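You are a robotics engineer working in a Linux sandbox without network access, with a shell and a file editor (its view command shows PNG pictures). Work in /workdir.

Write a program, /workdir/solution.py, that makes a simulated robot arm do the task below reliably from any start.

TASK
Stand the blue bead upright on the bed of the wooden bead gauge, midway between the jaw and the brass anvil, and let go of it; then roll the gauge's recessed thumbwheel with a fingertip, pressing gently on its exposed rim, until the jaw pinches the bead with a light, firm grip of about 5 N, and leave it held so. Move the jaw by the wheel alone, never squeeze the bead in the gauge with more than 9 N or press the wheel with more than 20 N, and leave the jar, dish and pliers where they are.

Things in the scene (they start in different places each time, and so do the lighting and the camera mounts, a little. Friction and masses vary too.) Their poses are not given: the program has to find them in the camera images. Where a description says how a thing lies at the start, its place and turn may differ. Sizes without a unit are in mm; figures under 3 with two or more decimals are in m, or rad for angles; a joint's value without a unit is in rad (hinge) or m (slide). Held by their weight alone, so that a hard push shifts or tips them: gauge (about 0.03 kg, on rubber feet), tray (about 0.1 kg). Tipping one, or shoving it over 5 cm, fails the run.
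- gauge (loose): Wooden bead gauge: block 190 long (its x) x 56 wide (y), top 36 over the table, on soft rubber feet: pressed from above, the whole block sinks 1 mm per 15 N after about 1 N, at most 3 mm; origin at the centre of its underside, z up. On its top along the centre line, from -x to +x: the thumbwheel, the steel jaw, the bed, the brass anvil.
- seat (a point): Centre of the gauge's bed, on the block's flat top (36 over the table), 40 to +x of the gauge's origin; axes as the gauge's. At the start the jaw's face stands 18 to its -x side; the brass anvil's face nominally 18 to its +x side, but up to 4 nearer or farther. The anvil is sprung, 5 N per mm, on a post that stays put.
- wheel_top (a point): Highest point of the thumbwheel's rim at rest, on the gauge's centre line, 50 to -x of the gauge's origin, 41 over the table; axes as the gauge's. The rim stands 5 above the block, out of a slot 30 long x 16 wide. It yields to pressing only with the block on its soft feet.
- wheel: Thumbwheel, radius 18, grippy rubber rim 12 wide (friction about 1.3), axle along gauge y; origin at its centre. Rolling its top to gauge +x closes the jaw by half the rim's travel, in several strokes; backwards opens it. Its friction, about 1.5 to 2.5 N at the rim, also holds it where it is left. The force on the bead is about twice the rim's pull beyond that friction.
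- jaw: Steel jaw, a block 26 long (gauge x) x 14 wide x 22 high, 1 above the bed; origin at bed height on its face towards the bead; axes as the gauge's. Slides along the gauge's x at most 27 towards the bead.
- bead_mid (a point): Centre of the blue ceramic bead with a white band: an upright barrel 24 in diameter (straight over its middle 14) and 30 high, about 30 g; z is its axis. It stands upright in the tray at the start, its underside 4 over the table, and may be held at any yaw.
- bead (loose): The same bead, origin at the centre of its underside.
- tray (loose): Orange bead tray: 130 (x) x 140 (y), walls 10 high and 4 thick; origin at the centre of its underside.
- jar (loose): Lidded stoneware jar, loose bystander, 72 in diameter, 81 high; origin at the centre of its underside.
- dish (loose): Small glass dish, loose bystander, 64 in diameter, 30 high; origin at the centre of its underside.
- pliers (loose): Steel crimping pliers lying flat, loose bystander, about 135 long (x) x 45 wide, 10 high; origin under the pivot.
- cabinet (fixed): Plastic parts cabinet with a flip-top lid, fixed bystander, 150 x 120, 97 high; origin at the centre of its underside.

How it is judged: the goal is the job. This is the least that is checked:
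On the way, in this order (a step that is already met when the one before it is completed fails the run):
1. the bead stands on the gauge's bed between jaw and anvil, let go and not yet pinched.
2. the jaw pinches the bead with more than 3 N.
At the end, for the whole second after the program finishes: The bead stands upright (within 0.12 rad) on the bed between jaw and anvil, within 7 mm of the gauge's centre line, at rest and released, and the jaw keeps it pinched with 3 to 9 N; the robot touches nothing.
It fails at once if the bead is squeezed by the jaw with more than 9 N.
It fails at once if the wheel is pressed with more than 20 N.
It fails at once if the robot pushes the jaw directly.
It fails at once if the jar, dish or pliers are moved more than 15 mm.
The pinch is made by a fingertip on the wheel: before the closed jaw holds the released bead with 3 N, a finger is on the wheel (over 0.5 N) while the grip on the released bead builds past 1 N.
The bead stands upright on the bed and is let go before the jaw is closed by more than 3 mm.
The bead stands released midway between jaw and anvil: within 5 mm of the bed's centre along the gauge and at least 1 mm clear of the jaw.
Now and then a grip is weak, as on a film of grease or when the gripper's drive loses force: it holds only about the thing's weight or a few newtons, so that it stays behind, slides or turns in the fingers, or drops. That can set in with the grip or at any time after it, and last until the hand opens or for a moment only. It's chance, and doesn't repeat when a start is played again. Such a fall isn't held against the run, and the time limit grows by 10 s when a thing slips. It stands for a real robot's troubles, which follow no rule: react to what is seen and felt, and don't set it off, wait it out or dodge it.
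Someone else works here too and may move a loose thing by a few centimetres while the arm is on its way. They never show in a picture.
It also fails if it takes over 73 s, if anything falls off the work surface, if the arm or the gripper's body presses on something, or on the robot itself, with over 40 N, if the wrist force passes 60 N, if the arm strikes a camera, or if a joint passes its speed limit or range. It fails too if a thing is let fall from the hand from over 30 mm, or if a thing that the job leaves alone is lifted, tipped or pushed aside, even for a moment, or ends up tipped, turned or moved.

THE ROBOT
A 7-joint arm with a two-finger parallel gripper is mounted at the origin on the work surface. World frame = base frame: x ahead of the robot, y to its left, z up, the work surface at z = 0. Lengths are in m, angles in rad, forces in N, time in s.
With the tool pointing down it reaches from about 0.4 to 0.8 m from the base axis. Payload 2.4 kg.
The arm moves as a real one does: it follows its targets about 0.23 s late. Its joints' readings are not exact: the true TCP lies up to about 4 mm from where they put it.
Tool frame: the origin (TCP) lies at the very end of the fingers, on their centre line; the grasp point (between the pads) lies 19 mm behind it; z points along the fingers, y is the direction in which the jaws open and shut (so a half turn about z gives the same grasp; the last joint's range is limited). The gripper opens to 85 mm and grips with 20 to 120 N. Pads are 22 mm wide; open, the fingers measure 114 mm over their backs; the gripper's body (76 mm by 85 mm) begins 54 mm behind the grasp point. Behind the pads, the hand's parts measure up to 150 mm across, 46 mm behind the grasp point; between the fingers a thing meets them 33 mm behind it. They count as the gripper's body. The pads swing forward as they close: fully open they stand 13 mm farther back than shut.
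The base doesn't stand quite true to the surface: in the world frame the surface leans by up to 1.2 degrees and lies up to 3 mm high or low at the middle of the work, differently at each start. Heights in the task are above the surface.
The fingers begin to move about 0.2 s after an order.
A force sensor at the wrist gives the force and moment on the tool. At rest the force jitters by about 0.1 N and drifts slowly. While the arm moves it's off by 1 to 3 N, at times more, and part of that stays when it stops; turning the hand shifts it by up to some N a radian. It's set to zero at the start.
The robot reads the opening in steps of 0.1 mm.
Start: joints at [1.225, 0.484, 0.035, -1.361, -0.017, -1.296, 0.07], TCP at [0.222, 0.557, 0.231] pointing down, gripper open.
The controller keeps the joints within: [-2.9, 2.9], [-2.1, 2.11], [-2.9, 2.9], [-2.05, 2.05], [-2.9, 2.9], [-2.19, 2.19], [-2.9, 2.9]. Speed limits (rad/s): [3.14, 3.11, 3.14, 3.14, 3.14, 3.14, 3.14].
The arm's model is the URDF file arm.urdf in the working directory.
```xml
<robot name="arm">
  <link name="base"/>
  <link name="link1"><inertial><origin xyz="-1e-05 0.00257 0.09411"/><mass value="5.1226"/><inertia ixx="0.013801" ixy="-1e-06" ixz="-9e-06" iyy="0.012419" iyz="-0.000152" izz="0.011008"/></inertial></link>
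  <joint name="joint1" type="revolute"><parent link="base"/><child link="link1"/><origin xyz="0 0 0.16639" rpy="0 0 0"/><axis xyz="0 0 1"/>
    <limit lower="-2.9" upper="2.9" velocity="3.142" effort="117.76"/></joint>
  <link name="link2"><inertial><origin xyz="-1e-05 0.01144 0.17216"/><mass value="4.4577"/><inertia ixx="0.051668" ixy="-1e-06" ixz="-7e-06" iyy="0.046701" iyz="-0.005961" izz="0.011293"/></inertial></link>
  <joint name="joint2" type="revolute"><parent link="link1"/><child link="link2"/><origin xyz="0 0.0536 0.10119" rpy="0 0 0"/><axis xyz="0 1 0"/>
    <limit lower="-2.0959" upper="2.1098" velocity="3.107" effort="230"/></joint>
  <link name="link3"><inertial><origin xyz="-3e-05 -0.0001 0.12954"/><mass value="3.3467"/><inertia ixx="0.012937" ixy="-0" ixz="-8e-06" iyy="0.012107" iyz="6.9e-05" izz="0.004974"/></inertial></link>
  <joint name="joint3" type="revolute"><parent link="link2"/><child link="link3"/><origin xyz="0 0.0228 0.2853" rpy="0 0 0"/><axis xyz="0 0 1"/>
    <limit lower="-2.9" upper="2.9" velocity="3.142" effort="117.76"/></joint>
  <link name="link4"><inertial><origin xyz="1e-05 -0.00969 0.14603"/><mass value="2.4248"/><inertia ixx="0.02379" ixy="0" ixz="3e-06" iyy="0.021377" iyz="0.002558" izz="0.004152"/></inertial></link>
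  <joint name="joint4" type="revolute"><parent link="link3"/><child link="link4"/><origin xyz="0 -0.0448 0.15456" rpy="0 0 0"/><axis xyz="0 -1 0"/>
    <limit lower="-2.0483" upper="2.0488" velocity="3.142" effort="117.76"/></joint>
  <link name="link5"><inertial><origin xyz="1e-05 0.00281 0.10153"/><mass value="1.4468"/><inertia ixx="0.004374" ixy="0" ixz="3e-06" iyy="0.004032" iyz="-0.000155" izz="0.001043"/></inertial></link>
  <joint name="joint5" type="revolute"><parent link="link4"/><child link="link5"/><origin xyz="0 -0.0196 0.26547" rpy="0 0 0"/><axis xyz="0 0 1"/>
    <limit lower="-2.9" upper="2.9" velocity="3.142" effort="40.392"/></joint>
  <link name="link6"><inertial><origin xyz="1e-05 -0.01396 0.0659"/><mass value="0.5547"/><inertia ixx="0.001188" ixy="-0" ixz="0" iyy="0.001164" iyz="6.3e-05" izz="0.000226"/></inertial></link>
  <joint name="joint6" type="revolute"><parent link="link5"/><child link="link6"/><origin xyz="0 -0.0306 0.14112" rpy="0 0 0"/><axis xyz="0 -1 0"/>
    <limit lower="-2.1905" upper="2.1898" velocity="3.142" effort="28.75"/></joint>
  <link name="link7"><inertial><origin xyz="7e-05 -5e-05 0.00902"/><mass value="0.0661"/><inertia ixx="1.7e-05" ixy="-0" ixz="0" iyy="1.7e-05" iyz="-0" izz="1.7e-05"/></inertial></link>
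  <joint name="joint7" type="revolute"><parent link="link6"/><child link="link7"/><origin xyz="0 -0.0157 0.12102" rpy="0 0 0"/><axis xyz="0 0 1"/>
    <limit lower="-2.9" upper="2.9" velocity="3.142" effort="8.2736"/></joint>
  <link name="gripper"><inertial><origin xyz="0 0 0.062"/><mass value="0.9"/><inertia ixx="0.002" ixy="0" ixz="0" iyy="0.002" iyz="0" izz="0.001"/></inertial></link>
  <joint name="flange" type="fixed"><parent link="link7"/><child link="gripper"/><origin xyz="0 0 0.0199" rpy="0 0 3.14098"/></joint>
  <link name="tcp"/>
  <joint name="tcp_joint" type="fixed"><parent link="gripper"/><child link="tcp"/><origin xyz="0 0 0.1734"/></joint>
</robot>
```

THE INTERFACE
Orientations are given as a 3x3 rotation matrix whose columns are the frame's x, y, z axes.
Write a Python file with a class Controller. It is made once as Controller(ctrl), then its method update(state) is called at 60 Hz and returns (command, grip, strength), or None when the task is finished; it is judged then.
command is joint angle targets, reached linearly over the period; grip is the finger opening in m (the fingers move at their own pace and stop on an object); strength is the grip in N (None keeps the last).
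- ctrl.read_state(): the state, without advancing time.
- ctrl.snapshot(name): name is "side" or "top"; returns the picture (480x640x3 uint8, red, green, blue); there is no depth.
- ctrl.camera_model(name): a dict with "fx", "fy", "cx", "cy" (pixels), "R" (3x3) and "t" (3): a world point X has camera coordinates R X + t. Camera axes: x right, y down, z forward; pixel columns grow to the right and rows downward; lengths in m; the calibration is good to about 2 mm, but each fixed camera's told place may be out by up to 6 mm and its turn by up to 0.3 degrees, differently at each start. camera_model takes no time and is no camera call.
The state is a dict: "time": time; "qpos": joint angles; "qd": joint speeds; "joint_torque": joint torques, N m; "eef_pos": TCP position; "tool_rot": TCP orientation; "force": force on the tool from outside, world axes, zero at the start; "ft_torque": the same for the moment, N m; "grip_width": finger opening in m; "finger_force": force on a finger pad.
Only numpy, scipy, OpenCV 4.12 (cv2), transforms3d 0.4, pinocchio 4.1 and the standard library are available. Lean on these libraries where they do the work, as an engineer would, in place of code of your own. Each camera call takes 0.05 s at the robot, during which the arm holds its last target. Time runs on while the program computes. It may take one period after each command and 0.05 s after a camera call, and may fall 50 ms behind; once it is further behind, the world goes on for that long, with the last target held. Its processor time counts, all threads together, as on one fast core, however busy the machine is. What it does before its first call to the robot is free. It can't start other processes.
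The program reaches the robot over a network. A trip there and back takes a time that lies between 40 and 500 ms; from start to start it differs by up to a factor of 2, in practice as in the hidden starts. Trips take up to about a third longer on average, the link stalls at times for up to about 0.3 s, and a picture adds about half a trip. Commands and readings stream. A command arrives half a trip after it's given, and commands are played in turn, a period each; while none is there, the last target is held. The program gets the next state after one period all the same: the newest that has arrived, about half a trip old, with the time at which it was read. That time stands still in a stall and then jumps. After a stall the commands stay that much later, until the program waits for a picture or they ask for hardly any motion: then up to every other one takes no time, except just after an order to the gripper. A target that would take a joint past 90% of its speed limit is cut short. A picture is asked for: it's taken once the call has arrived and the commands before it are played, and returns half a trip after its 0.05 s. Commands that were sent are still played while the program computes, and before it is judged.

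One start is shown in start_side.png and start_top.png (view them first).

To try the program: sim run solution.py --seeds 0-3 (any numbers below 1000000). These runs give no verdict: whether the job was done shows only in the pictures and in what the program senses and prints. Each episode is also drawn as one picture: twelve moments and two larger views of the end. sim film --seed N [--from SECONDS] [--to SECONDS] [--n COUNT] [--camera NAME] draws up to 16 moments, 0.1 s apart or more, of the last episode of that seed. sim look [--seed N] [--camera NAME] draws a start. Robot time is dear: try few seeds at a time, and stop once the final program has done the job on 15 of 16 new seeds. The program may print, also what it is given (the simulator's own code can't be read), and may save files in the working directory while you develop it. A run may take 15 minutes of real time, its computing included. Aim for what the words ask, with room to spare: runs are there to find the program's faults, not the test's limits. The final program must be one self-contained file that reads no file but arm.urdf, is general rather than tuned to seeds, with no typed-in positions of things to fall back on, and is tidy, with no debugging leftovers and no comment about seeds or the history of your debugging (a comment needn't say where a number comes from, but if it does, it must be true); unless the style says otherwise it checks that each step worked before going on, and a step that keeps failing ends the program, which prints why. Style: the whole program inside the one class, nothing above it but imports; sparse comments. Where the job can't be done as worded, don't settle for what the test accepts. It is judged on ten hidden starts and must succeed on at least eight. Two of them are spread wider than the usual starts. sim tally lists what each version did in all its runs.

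View /workdir/start_side.png

View /workdir/start_top.png

```bash
cd /workdir; ls -la; sim --help; nproc; python3 --version; cat arm.urdf | head -5
```

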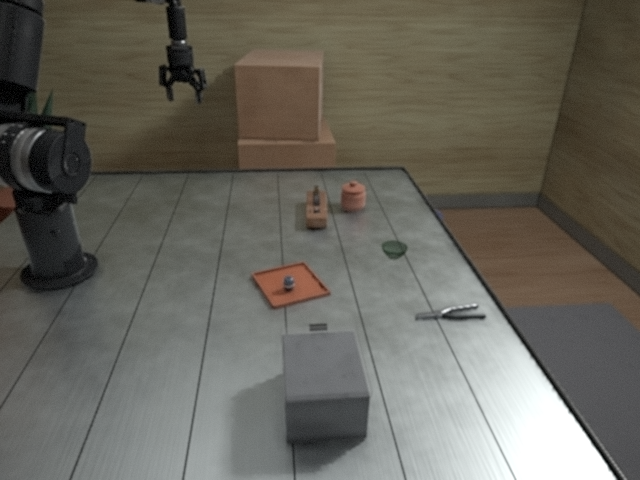

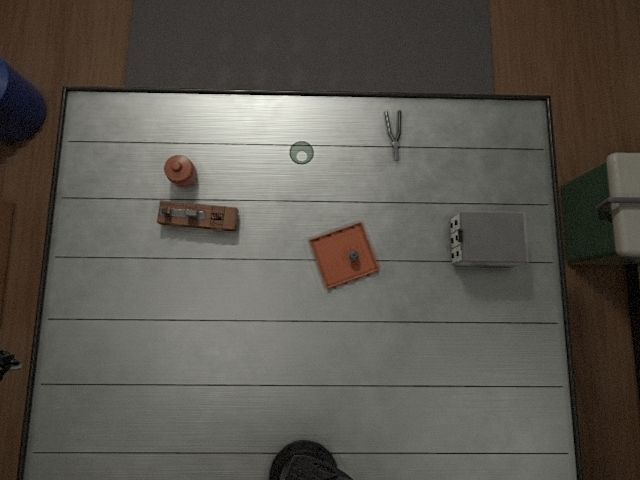

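```text
total 792
drwxr-xr-x  3 agent agent   4096 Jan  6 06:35 .
drwxr-xr-x 23 root  root    4096 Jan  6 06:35 ..
-rw-r--r--  1 agent agent   3470 Jan  1  1970 arm.urdf
drwxr-xr-x  2 agent agent   4096 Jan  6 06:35 pics
-rw-r--r--  1 agent agent 387526 Jan  1  1970 start_side.png
-rw-r--r--  1 agent agent 402077 Jan  1  1970 start_top.png
usage: sim [-h] {run,look,film,tally} ...

positional arguments:
  {run,look,film,tally}

options:
  -h, --help            show this help message and exit
4
Python 3.13.15
<robot name="arm">
  <link name="base"/>
  <link name="link1"><inertial><origin xyz="-1e-05 0.00257 0.09411"/><mass value="5.1226"/><inertia ixx="0.013801" ixy="-1e-06" ixz="-9e-06" iyy="0.012419" iyz="-0.000152" izz="0.011008"/></inertial></link>
  <joint name="joint1" type="revolute"><parent link="base"/><child link="link1"/><origin xyz="0 0 0.16639" rpy="0 0 0"/><axis xyz="0 0 1"/>
    <limit lower="-2.9" upper="2.9" velocity="3.142" effort="117.76"/></joint>
```

```bash
cd /workdir; for c in run look film tally; do sim $c --help; done; ls pics; sim tally
```

```bash
cd /workdir; python3 -c "
import cv2
t=cv2.imread('start_top.png');s=cv2.imread('start_side.png')
a=cv2.resize(t[180:250,145:255],None,fx=8,fy=8,interpolation=cv2.INTER_CUBIC)
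b=cv2.resize(t[220:290,290:400],None,fx=8,fy=8,interpolation=cv2.INTER_CUBIC)
c=cv2.resize(s[170:240,270:380],None,fx=8,fy=8,interpolation=cv2.INTER_CUBIC)
d=cv2.resize(s[250:320,235:345],None,fx=8,fy=8,interpolation=cv2.INTER_CUBIC)
import numpy as np
cv2.imwrite('/tmp/z.png',np.vstack([np.hstack([a,b]),np.hstack([c,d])]))"
```

View /tmp/z.png

```text
usage: sim run [-h] [--seeds SEEDS] [--film] program

positional arguments:
  program

options:
  -h, --help     show this help message and exit
  --seeds SEEDS
  --film
usage: sim look [-h] [--seed SEED] [--camera CAMERA]

options:
  -h, --help       show this help message and exit
  --seed SEED
  --camera CAMERA
usage: sim film [-h] [--seed SEED] [--from START] [--to STOP] [--n N]
                [--camera CAMERA]

options:
  -h, --help       show this help message and exit
  --seed SEED
  --from START
  --to STOP
  --n N
  --camera CAMERA
usage: sim tally [-h] [program]

positional arguments:
  program

options:
  -h, --help  show this help message and exit
no runs yet
```

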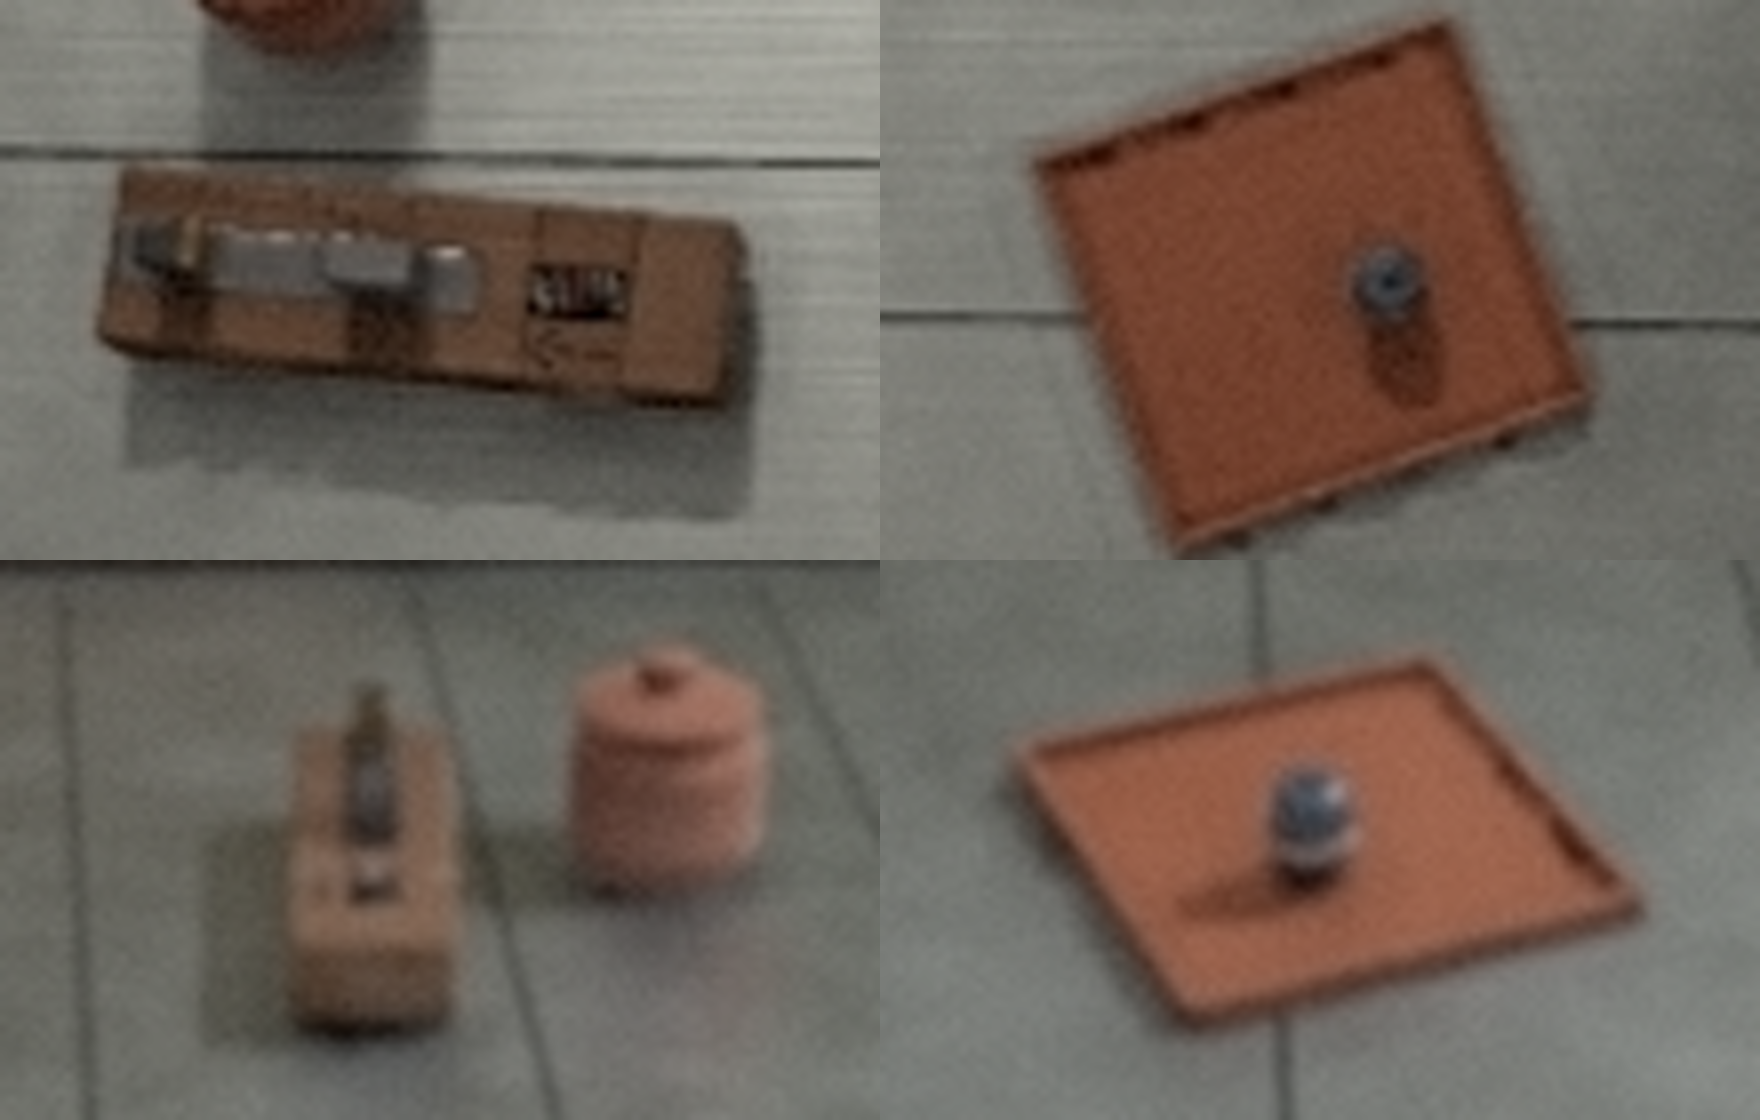

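```bash
cd /workdir; time sim look --seed 1; sim look --seed 2 --camera top; ls -la pics
```

```text
picture: /workdir/pics/look_1.png
picture: /workdir/pics/look_2.png
total 776
drwxr-xr-x 2 agent agent   4096 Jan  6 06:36 .
drwxr-xr-x 3 agent agent   4096 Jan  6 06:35 ..
-rw-r--r-- 1 agent agent 384040 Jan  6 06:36 look_1.png
-rw-r--r-- 1 agent agent 401190 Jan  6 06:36 look_2.png

real	0m5.846s
user	0m0.048s
sys	0m0.009s
```

```bash
cd /workdir; mkdir -p d; for s in 0 1 2 3 4 5 6 7 8 9 10 11; do sim look --seed $s --camera top >/dev/null; cp pics/look_$s.png d/lt_$s.png; done; python3 -c "
import cv2,numpy as np
im=[cv2.imread(f'd/lt_{s}.png') for s in range(12)]
print(im[0].shape)
cv2.imwrite('/tmp/z.png',np.vstack([np.hstack([i[60:400] for i in im[r*3:r*3+3]]) for r in range(4)]))"
```

View /tmp/z.png

```text
cp: cannot stat 'pics/look_0.png': No such file or directory
[ WARN:0@0.018] global loadsave.cpp:275 findDecoder imread_('d/lt_0.png'): can't open/read file: check file path/integrity
Traceback (most recent call last):
  File "<string>", line 4, in <module>
    print(im[0].shape)
          ^^^^^^^^^^^
AttributeError: 'NoneType' object has no attribute 'shape'
```

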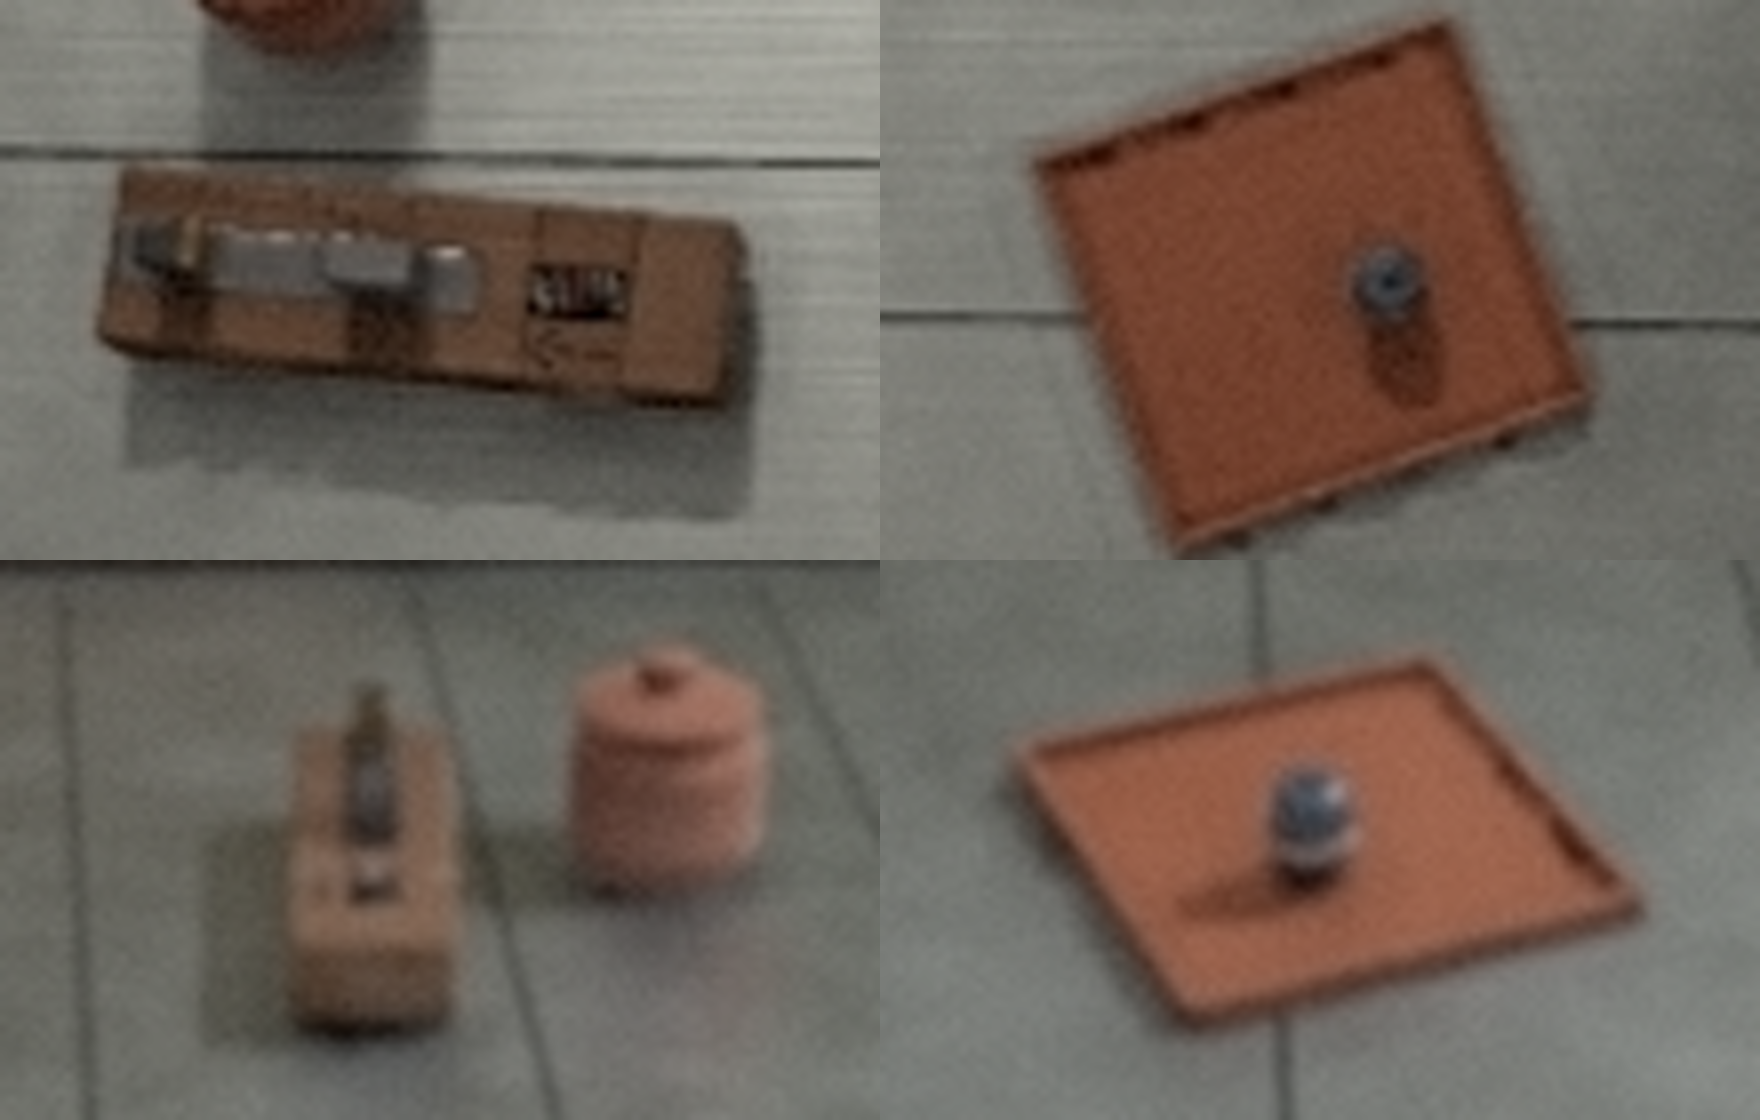

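```bash
cd /workdir; ls -la pics d; md5sum pics/* d/* | sort
```

```text
d:
total 4288
drwxr-xr-x 2 agent agent   4096 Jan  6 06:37 .
drwxr-xr-x 4 agent agent   4096 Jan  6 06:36 ..
-rw-r--r-- 1 agent agent 384040 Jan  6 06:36 lt_1.png
-rw-r--r-- 1 agent agent 405469 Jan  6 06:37 lt_10.png
-rw-r--r-- 1 agent agent 398345 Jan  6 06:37 lt_11.png
-rw-r--r-- 1 agent agent 401190 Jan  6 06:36 lt_2.png
-rw-r--r-- 1 agent agent 397035 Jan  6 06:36 lt_3.png
-rw-r--r-- 1 agent agent 400901 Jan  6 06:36 lt_4.png
-rw-r--r-- 1 agent agent 401190 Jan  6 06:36 lt_5.png
-rw-r--r-- 1 agent agent 392162 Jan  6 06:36 lt_6.png
-rw-r--r-- 1 agent agent 392425 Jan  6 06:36 lt_7.png
-rw-r--r-- 1 agent agent 403336 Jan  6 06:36 lt_8.png
-rw-r--r-- 1 agent agent 394986 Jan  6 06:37 lt_9.png

pics:
total 5464
drwxr-xr-x 2 agent agent   4096 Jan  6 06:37 .
drwxr-xr-x 4 agent agent   4096 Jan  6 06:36 ..
-rw-r--r-- 1 agent agent 384040 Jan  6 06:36 look_1.png
-rw-r--r-- 1 agent agent 405469 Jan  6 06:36 look_10.png
-rw-r--r-- 1 agent agent 398345 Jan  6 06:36 look_11.png
-rw-r--r-- 1 agent agent 403202 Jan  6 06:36 look_12.png
-rw-r--r-- 1 agent agent 398136 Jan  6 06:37 look_13.png
-rw-r--r-- 1 agent agent 396182 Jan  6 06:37 look_14.png
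-rw-r--r-- 1 agent agent 401190 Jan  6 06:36 look_2.png
-rw-r--r-- 1 agent agent 397035 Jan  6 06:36 look_3.png
-rw-r--r-- 1 agent agent 400901 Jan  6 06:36 look_4.png
-rw-r--r-- 1 agent agent 401190 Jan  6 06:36 look_5.png
-rw-r--r-- 1 agent agent 392162 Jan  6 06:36 look_6.png
-rw-r--r-- 1 agent agent 392425 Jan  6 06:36 look_7.png
-rw-r--r-- 1 agent agent 403336 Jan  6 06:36 look_8.png
-rw-r--r-- 1 agent agent 394986 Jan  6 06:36 look_9.png
1f54a4278e9bb7df56f2ea65eaedf8b7  d/lt_9.png
1f54a4278e9bb7df56f2ea65eaedf8b7  pics/look_9.png
3037a8fafa41401b54a9a60fc0a76b5e  d/lt_1.png
3037a8fafa41401b54a9a60fc0a76b5e  pics/look_1.png
37ea3e456cee187a3bd46727067a7a48  d/lt_2.png
37ea3e456cee187a3bd46727067a7a48  d/lt_5.png
37ea3e456cee187a3bd46727067a7a48  pics/look_2.png
37ea3e456cee187a3bd46727067a7a48  pics/look_5.png
3af013dfcafeabafa4f96779cd6c3bb3  d/lt_7.png
3af013dfcafeabafa4f96779cd6c3bb3  pics/look_7.png
4c11d3f0e67090d3443bb0ee19648387  d/lt_4.png
4c11d3f0e67090d3443bb0ee19648387  pics/look_4.png
7114a3afb29db0fc05ec098372c0c47e  d/lt_3.png
7114a3afb29db0fc05ec098372c0c47e  pics/look_3.png
777bfa688c6cc0c73f6cb1e5ab5bfa46  pics/look_13.png
8d2a461e0d7a891f079ec42c699416e4  d/lt_6.png
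8d2a461e0d7a891f079ec42c699416e4  pics/look_6.png
baf7a9c8e1ebe9d8158eabfeed8952ea  d/lt_8.png
baf7a9c8e1ebe9d8158eabfeed8952ea  pics/look_8.png
d7228ea79c23172b8c5ae76e135e375a  d/lt_10.png
d7228ea79c23172b8c5ae76e135e375a  pics/look_10.png
d72dbf6a90abc9f147211f4e1cdcfa46  pics/look_14.png
e02d25671169037863b6061579b98ba7  pics/look_12.png
fa60d3a1548838dc7a751d81058b5149  d/lt_11.png
fa60d3a1548838dc7a751d81058b5149  pics/look_11.png
```

```bash
cd /workdir; rm d/*; for s in 0 1 2 3 4 5 6 7 8 9 10 11; do cp pics/look_$((s+3)).png d/lt_$s.png; done; python3 -c "
import cv2,numpy as np
im=[cv2.imread(f'd/lt_{s}.png') for s in range(12)]
print(im[0].shape)
cv2.imwrite('/tmp/z.png',np.vstack([np.hstack([i[60:400] for i in im[r*3:r*3+3]]) for r in range(4)]))"
```

View /tmp/z.png

```text
(480, 640, 3)
```

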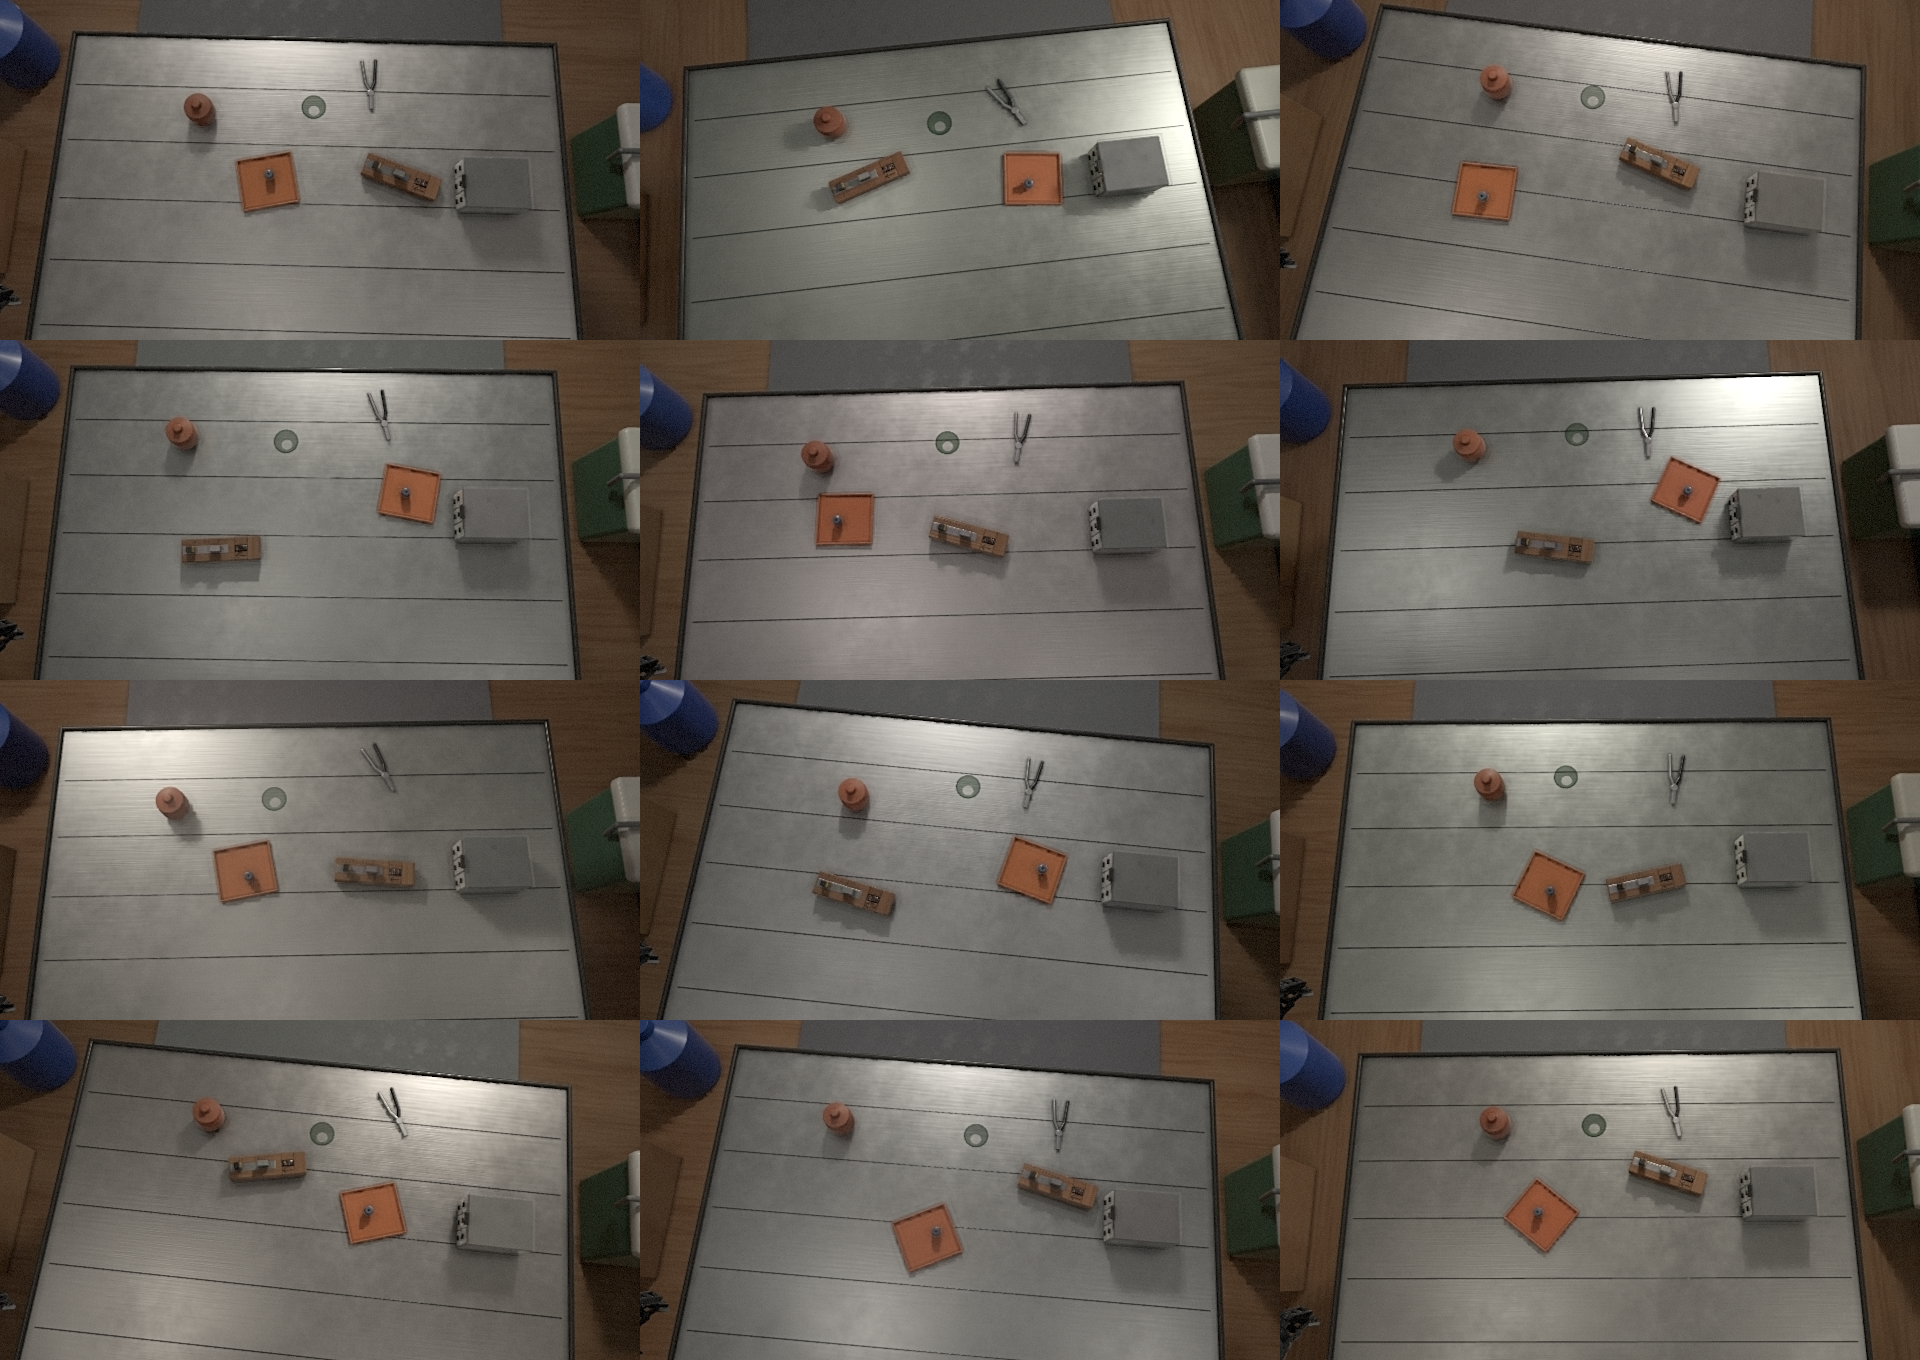

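```bash
cd /workdir; cat > grab.py <<'E'
import numpy as np, pickle, time, os, glob
class Controller:
    def __init__(s, ctrl):
        s.c=ctrl; s.n=0; s.log=[]
    def update(s, st):
        s.n+=1
        if s.n==1: s.q=np.array(st['qpos']); s.st0=st
        s.log.append(st['time'])
        if s.n==5:
            s.d={k:(s.c.camera_model(k),[s.c.snapshot(k)]) for k in('top','side')}
            print('t after 2 pics',s.c.read_state()['time'])
        if s.n==15:
            print(np.round(s.log,3))
            k=len(glob.glob('/workdir/d/g_*.pkl'))
            pickle.dump(s.d,open('/workdir/d/g_%d_%d.pkl'%(int(time.time()*1000)%10**8,os.getpid()),'wb'))
            for n in s.d:
                m=s.d[n][0]; R=np.array(m['R']); print(n,m['fx'],m['fy'],m['cx'],m['cy'],np.round(-R.T@m['t'],3),np.round(R[2],3))
            print(st)
            return None
        return s.q,0.085,None
E
time sim run grab.py --seeds 0-7; ls d pics
```

```text
seed 0: ran (1.82 s)
  peaks (forces smoothed over 0.04 s; joint_speed as a share of its limit): {'wrist_N': 0.04, 'joint_speed': 0.0}
  printed:
    t after 2 pics 0.2667
    [0.    0.    0.008 0.033 0.05  0.267 0.267 0.325 0.35  0.358 0.375 0.392
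     0.417 0.433 0.442]
    top 480.6269457010197 480.6269457010197 323.1642880682866 225.72192757751625 [ 0.333 -0.049  1.187] [ 0.219  0.012 -0.976]
    side 503.70779778119095 503.70779778119095 321.1238254220515 241.90610376561457 [ 0.462 -1.045  0.605] [ 0.11   0.874 -0.474]
    {'time': 0.4417, 'qpos': array([ 1.22470441,  0.48450256,  0.03537993, -1.36186111, -0.01700917,
           -1.29649585,  0.07009675]), 'qd': array([ 1.53289552e-03,  1.05531790e-06,  5.82448962e-04,  1.68720188e-04,
           -2.09536184e-04,  3.66402327e-04, -1.01943384e-03]), 'joint_torque': array([-9.90402428e-02, -3.94198213e+01, -1.52793404e+00,  1.34227928e+01,
           -5.90379965e-01, -4.74908315e-02,  1.70293566e-02]), 'eef_pos': array([0.22223227, 0.55691058, 0.23091492]), 'tool_rot': array([[ 3.70590454e-01,  9.28796294e-01, -3.98511156e-04],
           [ 9.28795867e-01, -3.70590666e-01, -8.91464776e-04],
           [-9.75673695e-04, -3.97671792e-05, -9.99999523e-01]]), 'force': array([-0.16798484, -0.01395877,  0.06065517]), 'ft_torque': array([ 0.00056016, -0.0018453 ,  0.00472242]), 'finger_force': 0.0, 'grip_width': 0.08502}
seed 1: ran (1.83 s)
  peaks (forces smoothed over 0.04 s; joint_speed as a share of its limit): {'wrist_N': 0.03, 'joint_speed': 0.0}
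  printed:
    t after 2 pics 0.3083
    [0.    0.    0.    0.025 0.042 0.325 0.333 0.358 0.375 0.392 0.4   0.425
     0.442 0.458 0.475]
    top 480.6269457010197 480.6269457010197 323.1642880682866 225.72192757751625 [ 0.351 -0.014  1.17 ] [ 0.209 -0.025 -0.977]
    side 503.70779778119095 503.70779778119095 321.1238254220515 241.90610376561457 [ 0.488 -1.04   0.612] [ 0.075  0.877 -0.474]
    {'time': 0.475, 'qpos': array([ 1.22474231,  0.48451064,  0.03537693, -1.36186262, -0.01700423,
           -1.29650752,  0.07009778]), 'qd': array([ 0.00136659,  0.00047675, -0.00042587,  0.00227804,  0.00081394,
            0.00055094,  0.0001753 ]), 'joint_torque': array([-8.62511489e-01, -3.88127575e+01, -1.67416163e+00,  1.35343288e+01,
           -6.18269784e-01,  1.19512265e-02,  1.61699598e-02]), 'eef_pos': array([0.22220976, 0.55691422, 0.23090941]), 'tool_rot': array([[ 3.70559889e-01,  9.28808485e-01, -4.08457581e-04],
           [ 9.28808040e-01, -3.70560112e-01, -9.10654504e-04],
           [-9.97181717e-04, -4.19266532e-05, -9.99999502e-01]]), 'force': array([ 0.01347417,  0.005307  , -0.04889024]), 'ft_torque': array([0.00566903, 0.00182916, 0.00251318]), 'finger_force': 0.0, 'grip_width': 0.08502}
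seed 2: ran (1.94 s)
  peaks (forces smoothed over 0.04 s; joint_speed as a share of its limit): {'wrist_N': 0.02, 'joint_speed': 0.0}
  printed:
    t after 2 pics 0.425
    [0.    0.    0.    0.033 0.033 0.442 0.458 0.475 0.492 0.508 0.525 0.542
     0.55  0.575 0.583]
    top 480.6269457010197 480.6269457010197 323.1642880682866 225.72192757751625 [ 0.326 -0.06   1.166] [ 0.224  0.044 -0.974]
    side 503.70779778119095 503.70779778119095 321.1238254220515 241.90610376561457 [ 0.461 -1.038  0.603] [ 0.11   0.884 -0.454]
    {'time': 0.5833, 'qpos': array([ 1.22469639,  0.48450978,  0.035371  , -1.36103075, -0.01701148,
           -1.29649565,  0.07010416]), 'qd': array([-3.56751201e-06, -1.73481263e-03, -2.74915999e-03, -1.90949517e-03,
            1.20473568e-03,  2.42674589e-04,  1.43151246e-03]), 'joint_torque': array([ 2.80175018e-02, -3.95587357e+01, -1.47245921e+00,  1.64698810e+01,
           -5.55294222e-01, -2.75184614e-02, -1.85107311e-03]), 'eef_pos': array([0.22235575, 0.55723908, 0.23123602]), 'tool_rot': array([[ 3.70624390e-01,  9.28782828e-01, -1.37826521e-04],
           [ 9.28782826e-01, -3.70624406e-01, -1.10705478e-04],
           [-1.53903219e-04, -8.69807557e-05, -9.99999984e-01]]), 'force': array([ 0.04975546,  0.01874532, -0.00451479]), 'ft_torque': array([0.00430725, 0.00077321, 0.00041852]), 'finger_force': 0.0, 'grip_width': 0.08502}
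seed 3: ran (1.86 s)
  peaks (forces smoothed over 0.04 s; joint_speed as a share of its limit): {'wrist_N': 0.02, 'joint_speed': 0.0}
  printed:
    t after 2 pics 0.3333
    [0.    0.    0.008 0.017 0.033 0.35  0.367 0.375 0.4   0.417 0.425 0.442
     0.458 0.483 0.5  ]
    top 480.6269457010197 480.6269457010197 323.1642880682866 225.72192757751625 [ 0.335 -0.054  1.193] [ 0.198  0.012 -0.98 ]
    side 503.70779778119095 503.70779778119095 321.1238254220515 241.90610376561457 [ 0.467 -1.031  0.596] [ 0.096  0.875 -0.475]
    {'time': 0.5, 'qpos': array([ 1.22465979,  0.48451184,  0.03535446, -1.3618598 , -0.01702045,
           -1.29649351,  0.07010013]), 'qd': array([-0.00084014, -0.0009939 ,  0.0012919 ,  0.00169714,  0.0018991 ,
           -0.0013367 ,  0.00036816]), 'joint_torque': array([ 6.15739073e-01, -3.94659558e+01, -1.23000932e+00,  1.34061413e+01,
           -5.51295667e-01, -2.51982692e-02, -2.52533383e-03]), 'eef_pos': array([0.22227308, 0.55689389, 0.23091152]), 'tool_rot': array([[ 3.70653161e-01,  9.28771280e-01, -3.79102528e-04],
           [ 9.28770840e-01, -3.70653354e-01, -9.04031216e-04],
           [-9.80153853e-04, -1.70173459e-05, -9.99999520e-01]]), 'force': array([-0.022452  , -0.02477882, -0.06930425]), 'ft_torque': array([0.00010911, 0.00285995, 0.00613033]), 'finger_force': 0.0, 'grip_width': 0.08502}
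seed 4: ran (1.86 s)
  peaks (forces smoothed over 0.04 s; joint_speed as a share of its limit): {'wrist_N': 0.02, 'joint_speed': 0.0}
  printed:
    t after 2 pics 0.325
    [0.    0.    0.    0.025 0.042 0.342 0.358 0.375 0.383 0.392 0.425 0.433
     0.458 0.475 0.483]
    top 480.6269457010197 480.6269457010197 323.1642880682866 225.72192757751625 [ 0.363 -0.04   1.196] [ 0.208 -0.004 -0.978]
    side 503.70779778119095 503.70779778119095 321.1238254220515 241.90610376561457 [ 0.462 -1.027  0.616] [ 0.121  0.862 -0.493]
    {'time': 0.4833, 'qpos': array([ 1.22472767,  0.48551719,  0.03537412, -1.36103315, -0.01700686,
           -1.29650386,  0.07009827]), 'qd': array([ 0.00058918, -0.00117754, -0.00140989,  0.00010128,  0.00066886,
            0.00025465,  0.00083142]), 'joint_torque': array([-3.92654198e-01, -3.30713862e+01, -1.57164943e+00,  1.66080243e+01,
           -6.15348416e-01,  7.45325362e-03, -8.21300185e-03]), 'eef_pos': array([0.22232181, 0.55720908, 0.23063069]), 'tool_rot': array([[ 3.70588187e-01,  9.28797156e-01, -4.88392778e-04],
           [ 9.28796546e-01, -3.70588504e-01, -1.06663879e-03],
           [-1.17168383e-03, -5.83337890e-05, -9.99999312e-01]]), 'force': array([ 0.0754627 ,  0.00902921, -0.03848761]), 'ft_torque': array([ 0.0027716 , -0.00367804,  0.00218978]), 'finger_force': 0.0, 'grip_width': 0.08502}
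seed 5: ran (2.07 s)
  peaks (forces smoothed over 0.04 s; joint_speed as a share of its limit): {'wrist_N': 0.02, 'joint_speed': 0.0}
  printed:
    t after 2 pics 0.5333
    [0.    0.    0.008 0.017 0.033 0.533 0.55  0.575 0.583 0.6   0.625 0.642
     0.658 0.675 0.692]
    top 480.6269457010197 480.6269457010197 323.1642880682866 225.72192757751625 [ 0.336 -0.056  1.197] [ 0.21   0.01  -0.978]
    side 503.70779778119095 503.70779778119095 321.1238254220515 241.90610376561457 [ 0.468 -1.052  0.61 ] [ 0.085  0.884 -0.46 ]
    {'time': 0.6917, 'qpos': array([ 1.22470725,  0.48450524,  0.03537413, -1.36185807, -0.01701252,
           -1.29649437,  0.07009758]), 'qd': array([ 0.00050151, -0.00185664, -0.0011943 , -0.00112757, -0.00062248,
           -0.0017072 ,  0.00133946]), 'joint_torque': array([-1.29881124e-01, -3.95958184e+01, -1.57952091e+00,  1.33716251e+01,
           -5.90733110e-01, -3.66132365e-02,  7.96198939e-03]), 'eef_pos': array([0.22223501, 0.55691097, 0.23091491]), 'tool_rot': array([[ 3.70592550e-01,  9.28795461e-01, -3.92417846e-04],
           [ 9.28795033e-01, -3.70592757e-01, -8.91584530e-04],
           [-9.73526876e-04, -3.40611612e-05, -9.99999526e-01]]), 'force': array([ 0.02114612, -0.12838354,  0.11390805]), 'ft_torque': array([-0.00096365, -0.00406692,  0.00193169]), 'finger_force': 0.0, 'grip_width': 0.08502}
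seed 6: ran (1.87 s)
  peaks (forces smoothed over 0.04 s; joint_speed as a share of its limit): {'wrist_N': 0.03, 'joint_speed': 0.0}
  printed:
    t after 2 pics 0.3417
    [0.    0.    0.008 0.025 0.042 0.358 0.375 0.392 0.408 0.425 0.442 0.458
     0.467 0.483 0.508]
    top 480.6269457010197 480.6269457010197 323.1642880682866 225.72192757751625 [ 0.344 -0.035  1.17 ] [ 0.226 -0.007 -0.974]
    side 503.70779778119095 503.70779778119095 321.1238254220515 241.90610376561457 [ 0.472 -1.017  0.601] [ 0.103  0.874 -0.476]
    {'time': 0.5083, 'qpos': array([ 1.22473751,  0.48451468,  0.03537361, -1.36103541, -0.0170091 ,
           -1.29650313,  0.07010214]), 'qd': array([-0.00068664,  0.00090034, -0.00050642, -0.00212971,  0.00123887,
            0.00206603,  0.00027233]), 'joint_torque': array([-7.77875131e-01, -3.90363972e+01, -1.62067197e+00,  1.65774807e+01,
           -5.99123992e-01,  1.83716668e-02,  1.73154955e-02]), 'eef_pos': array([0.22232946, 0.55724483, 0.23123104]), 'tool_rot': array([[ 3.70582698e-01,  9.28799463e-01, -1.46536371e-04],
           [ 9.28799459e-01, -3.70582716e-01, -1.25756747e-04],
           [-1.71106646e-04, -8.94996278e-05, -9.99999981e-01]]), 'force': array([ 0.04947129,  0.01811035, -0.08403543]), 'ft_torque': array([-0.00607051, -0.01305323,  0.00199559]), 'finger_force': 0.0, 'grip_width': 0.08502}
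seed 7: ran (1.82 s)
  peaks (forces smoothed over 0.04 s; joint_speed as a share of its limit): {'wrist_N': 0.02, 'joint_speed': 0.0}
  printed:
    t after 2 pics 0.2833
    [0.    0.    0.008 0.017 0.05  0.308 0.325 0.342 0.358 0.383 0.392 0.408
     0.433 0.442 0.458]
    top 480.6269457010197 480.6269457010197 323.1642880682866 225.72192757751625 [ 0.306 -0.055  1.173] [ 0.247  0.033 -0.969]
    side 503.70779778119095 503.70779778119095 321.1238254220515 241.90610376561457 [ 0.449 -1.054  0.591] [ 0.106  0.879 -0.465]
    {'time': 0.4583, 'qpos': array([ 1.22468873,  0.4845104 ,  0.03537322, -1.36103367, -0.01701199,
           -1.29648965,  0.07010383]), 'qd': array([ 0.00142628, -0.00252764, -0.00052276,  0.00077184,  0.00102331,
            0.0021856 ,  0.00037686]), 'joint_torque': array([ 1.87276789e-01, -3.96931722e+01, -1.41152054e+00,  1.64369974e+01,
           -5.53761208e-01, -4.39550549e-02,  1.55566503e-02]), 'eef_pos': array([0.22235926, 0.55723853, 0.23123443]), 'tool_rot': array([[ 3.70629204e-01,  9.28780908e-01, -1.37619742e-04],
           [ 9.28780906e-01, -3.70629219e-01, -1.08143613e-04],
           [-1.51447621e-04, -8.77374079e-05, -9.99999985e-01]]), 'force': array([-0.02537704,  0.01250489, -0.00639301]), 'ft_torque': array([-0.00620938,  0.00264304,  0.00096021]), 'finger_force': 0.0, 'grip_width': 0.08502}
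seed 0 drawn, picture: /workdir/pics/film_8_0.png
seed 1 drawn, picture: /workdir/pics/film_8_1.png
seed 2 drawn, picture: /workdir/pics/film_8_2.png
seed 3 drawn, picture: /workdir/pics/film_8_3.png
seed 4 drawn, picture: /workdir/pics/film_8_4.png
seed 5 drawn, picture: /workdir/pics/film_8_5.png
seed 6 drawn, picture: /workdir/pics/film_8_6.png
seed 7 drawn, picture: /workdir/pics/film_8_7.png
8 run
d:
g_17563192_1618.pkl
g_17563249_1614.pkl
g_17563308_1613.pkl
g_17563829_1617.pkl
g_17567813_2035.pkl
g_17568058_2038.pkl
g_17568151_2041.pkl
g_17569049_2044.pkl
lt_0.png
lt_1.png
lt_10.png
lt_11.png
lt_2.png
lt_3.png
lt_4.png
lt_5.png
lt_6.png
lt_7.png
lt_8.png
lt_9.png

pics:
film_8_0.png
film_8_1.png
film_8_2.png
film_8_3.png
film_8_4.png
film_8_5.png
film_8_6.png
film_8_7.png
look_1.png
look_10.png
look_11.png
look_12.png
look_13.png
look_14.png
look_2.png
look_3.png
look_4.png
look_5.png
look_6.png
look_7.png
look_8.png
look_9.png

real	0m17.804s
user	0m0.054s
sys	0m0.020s
```

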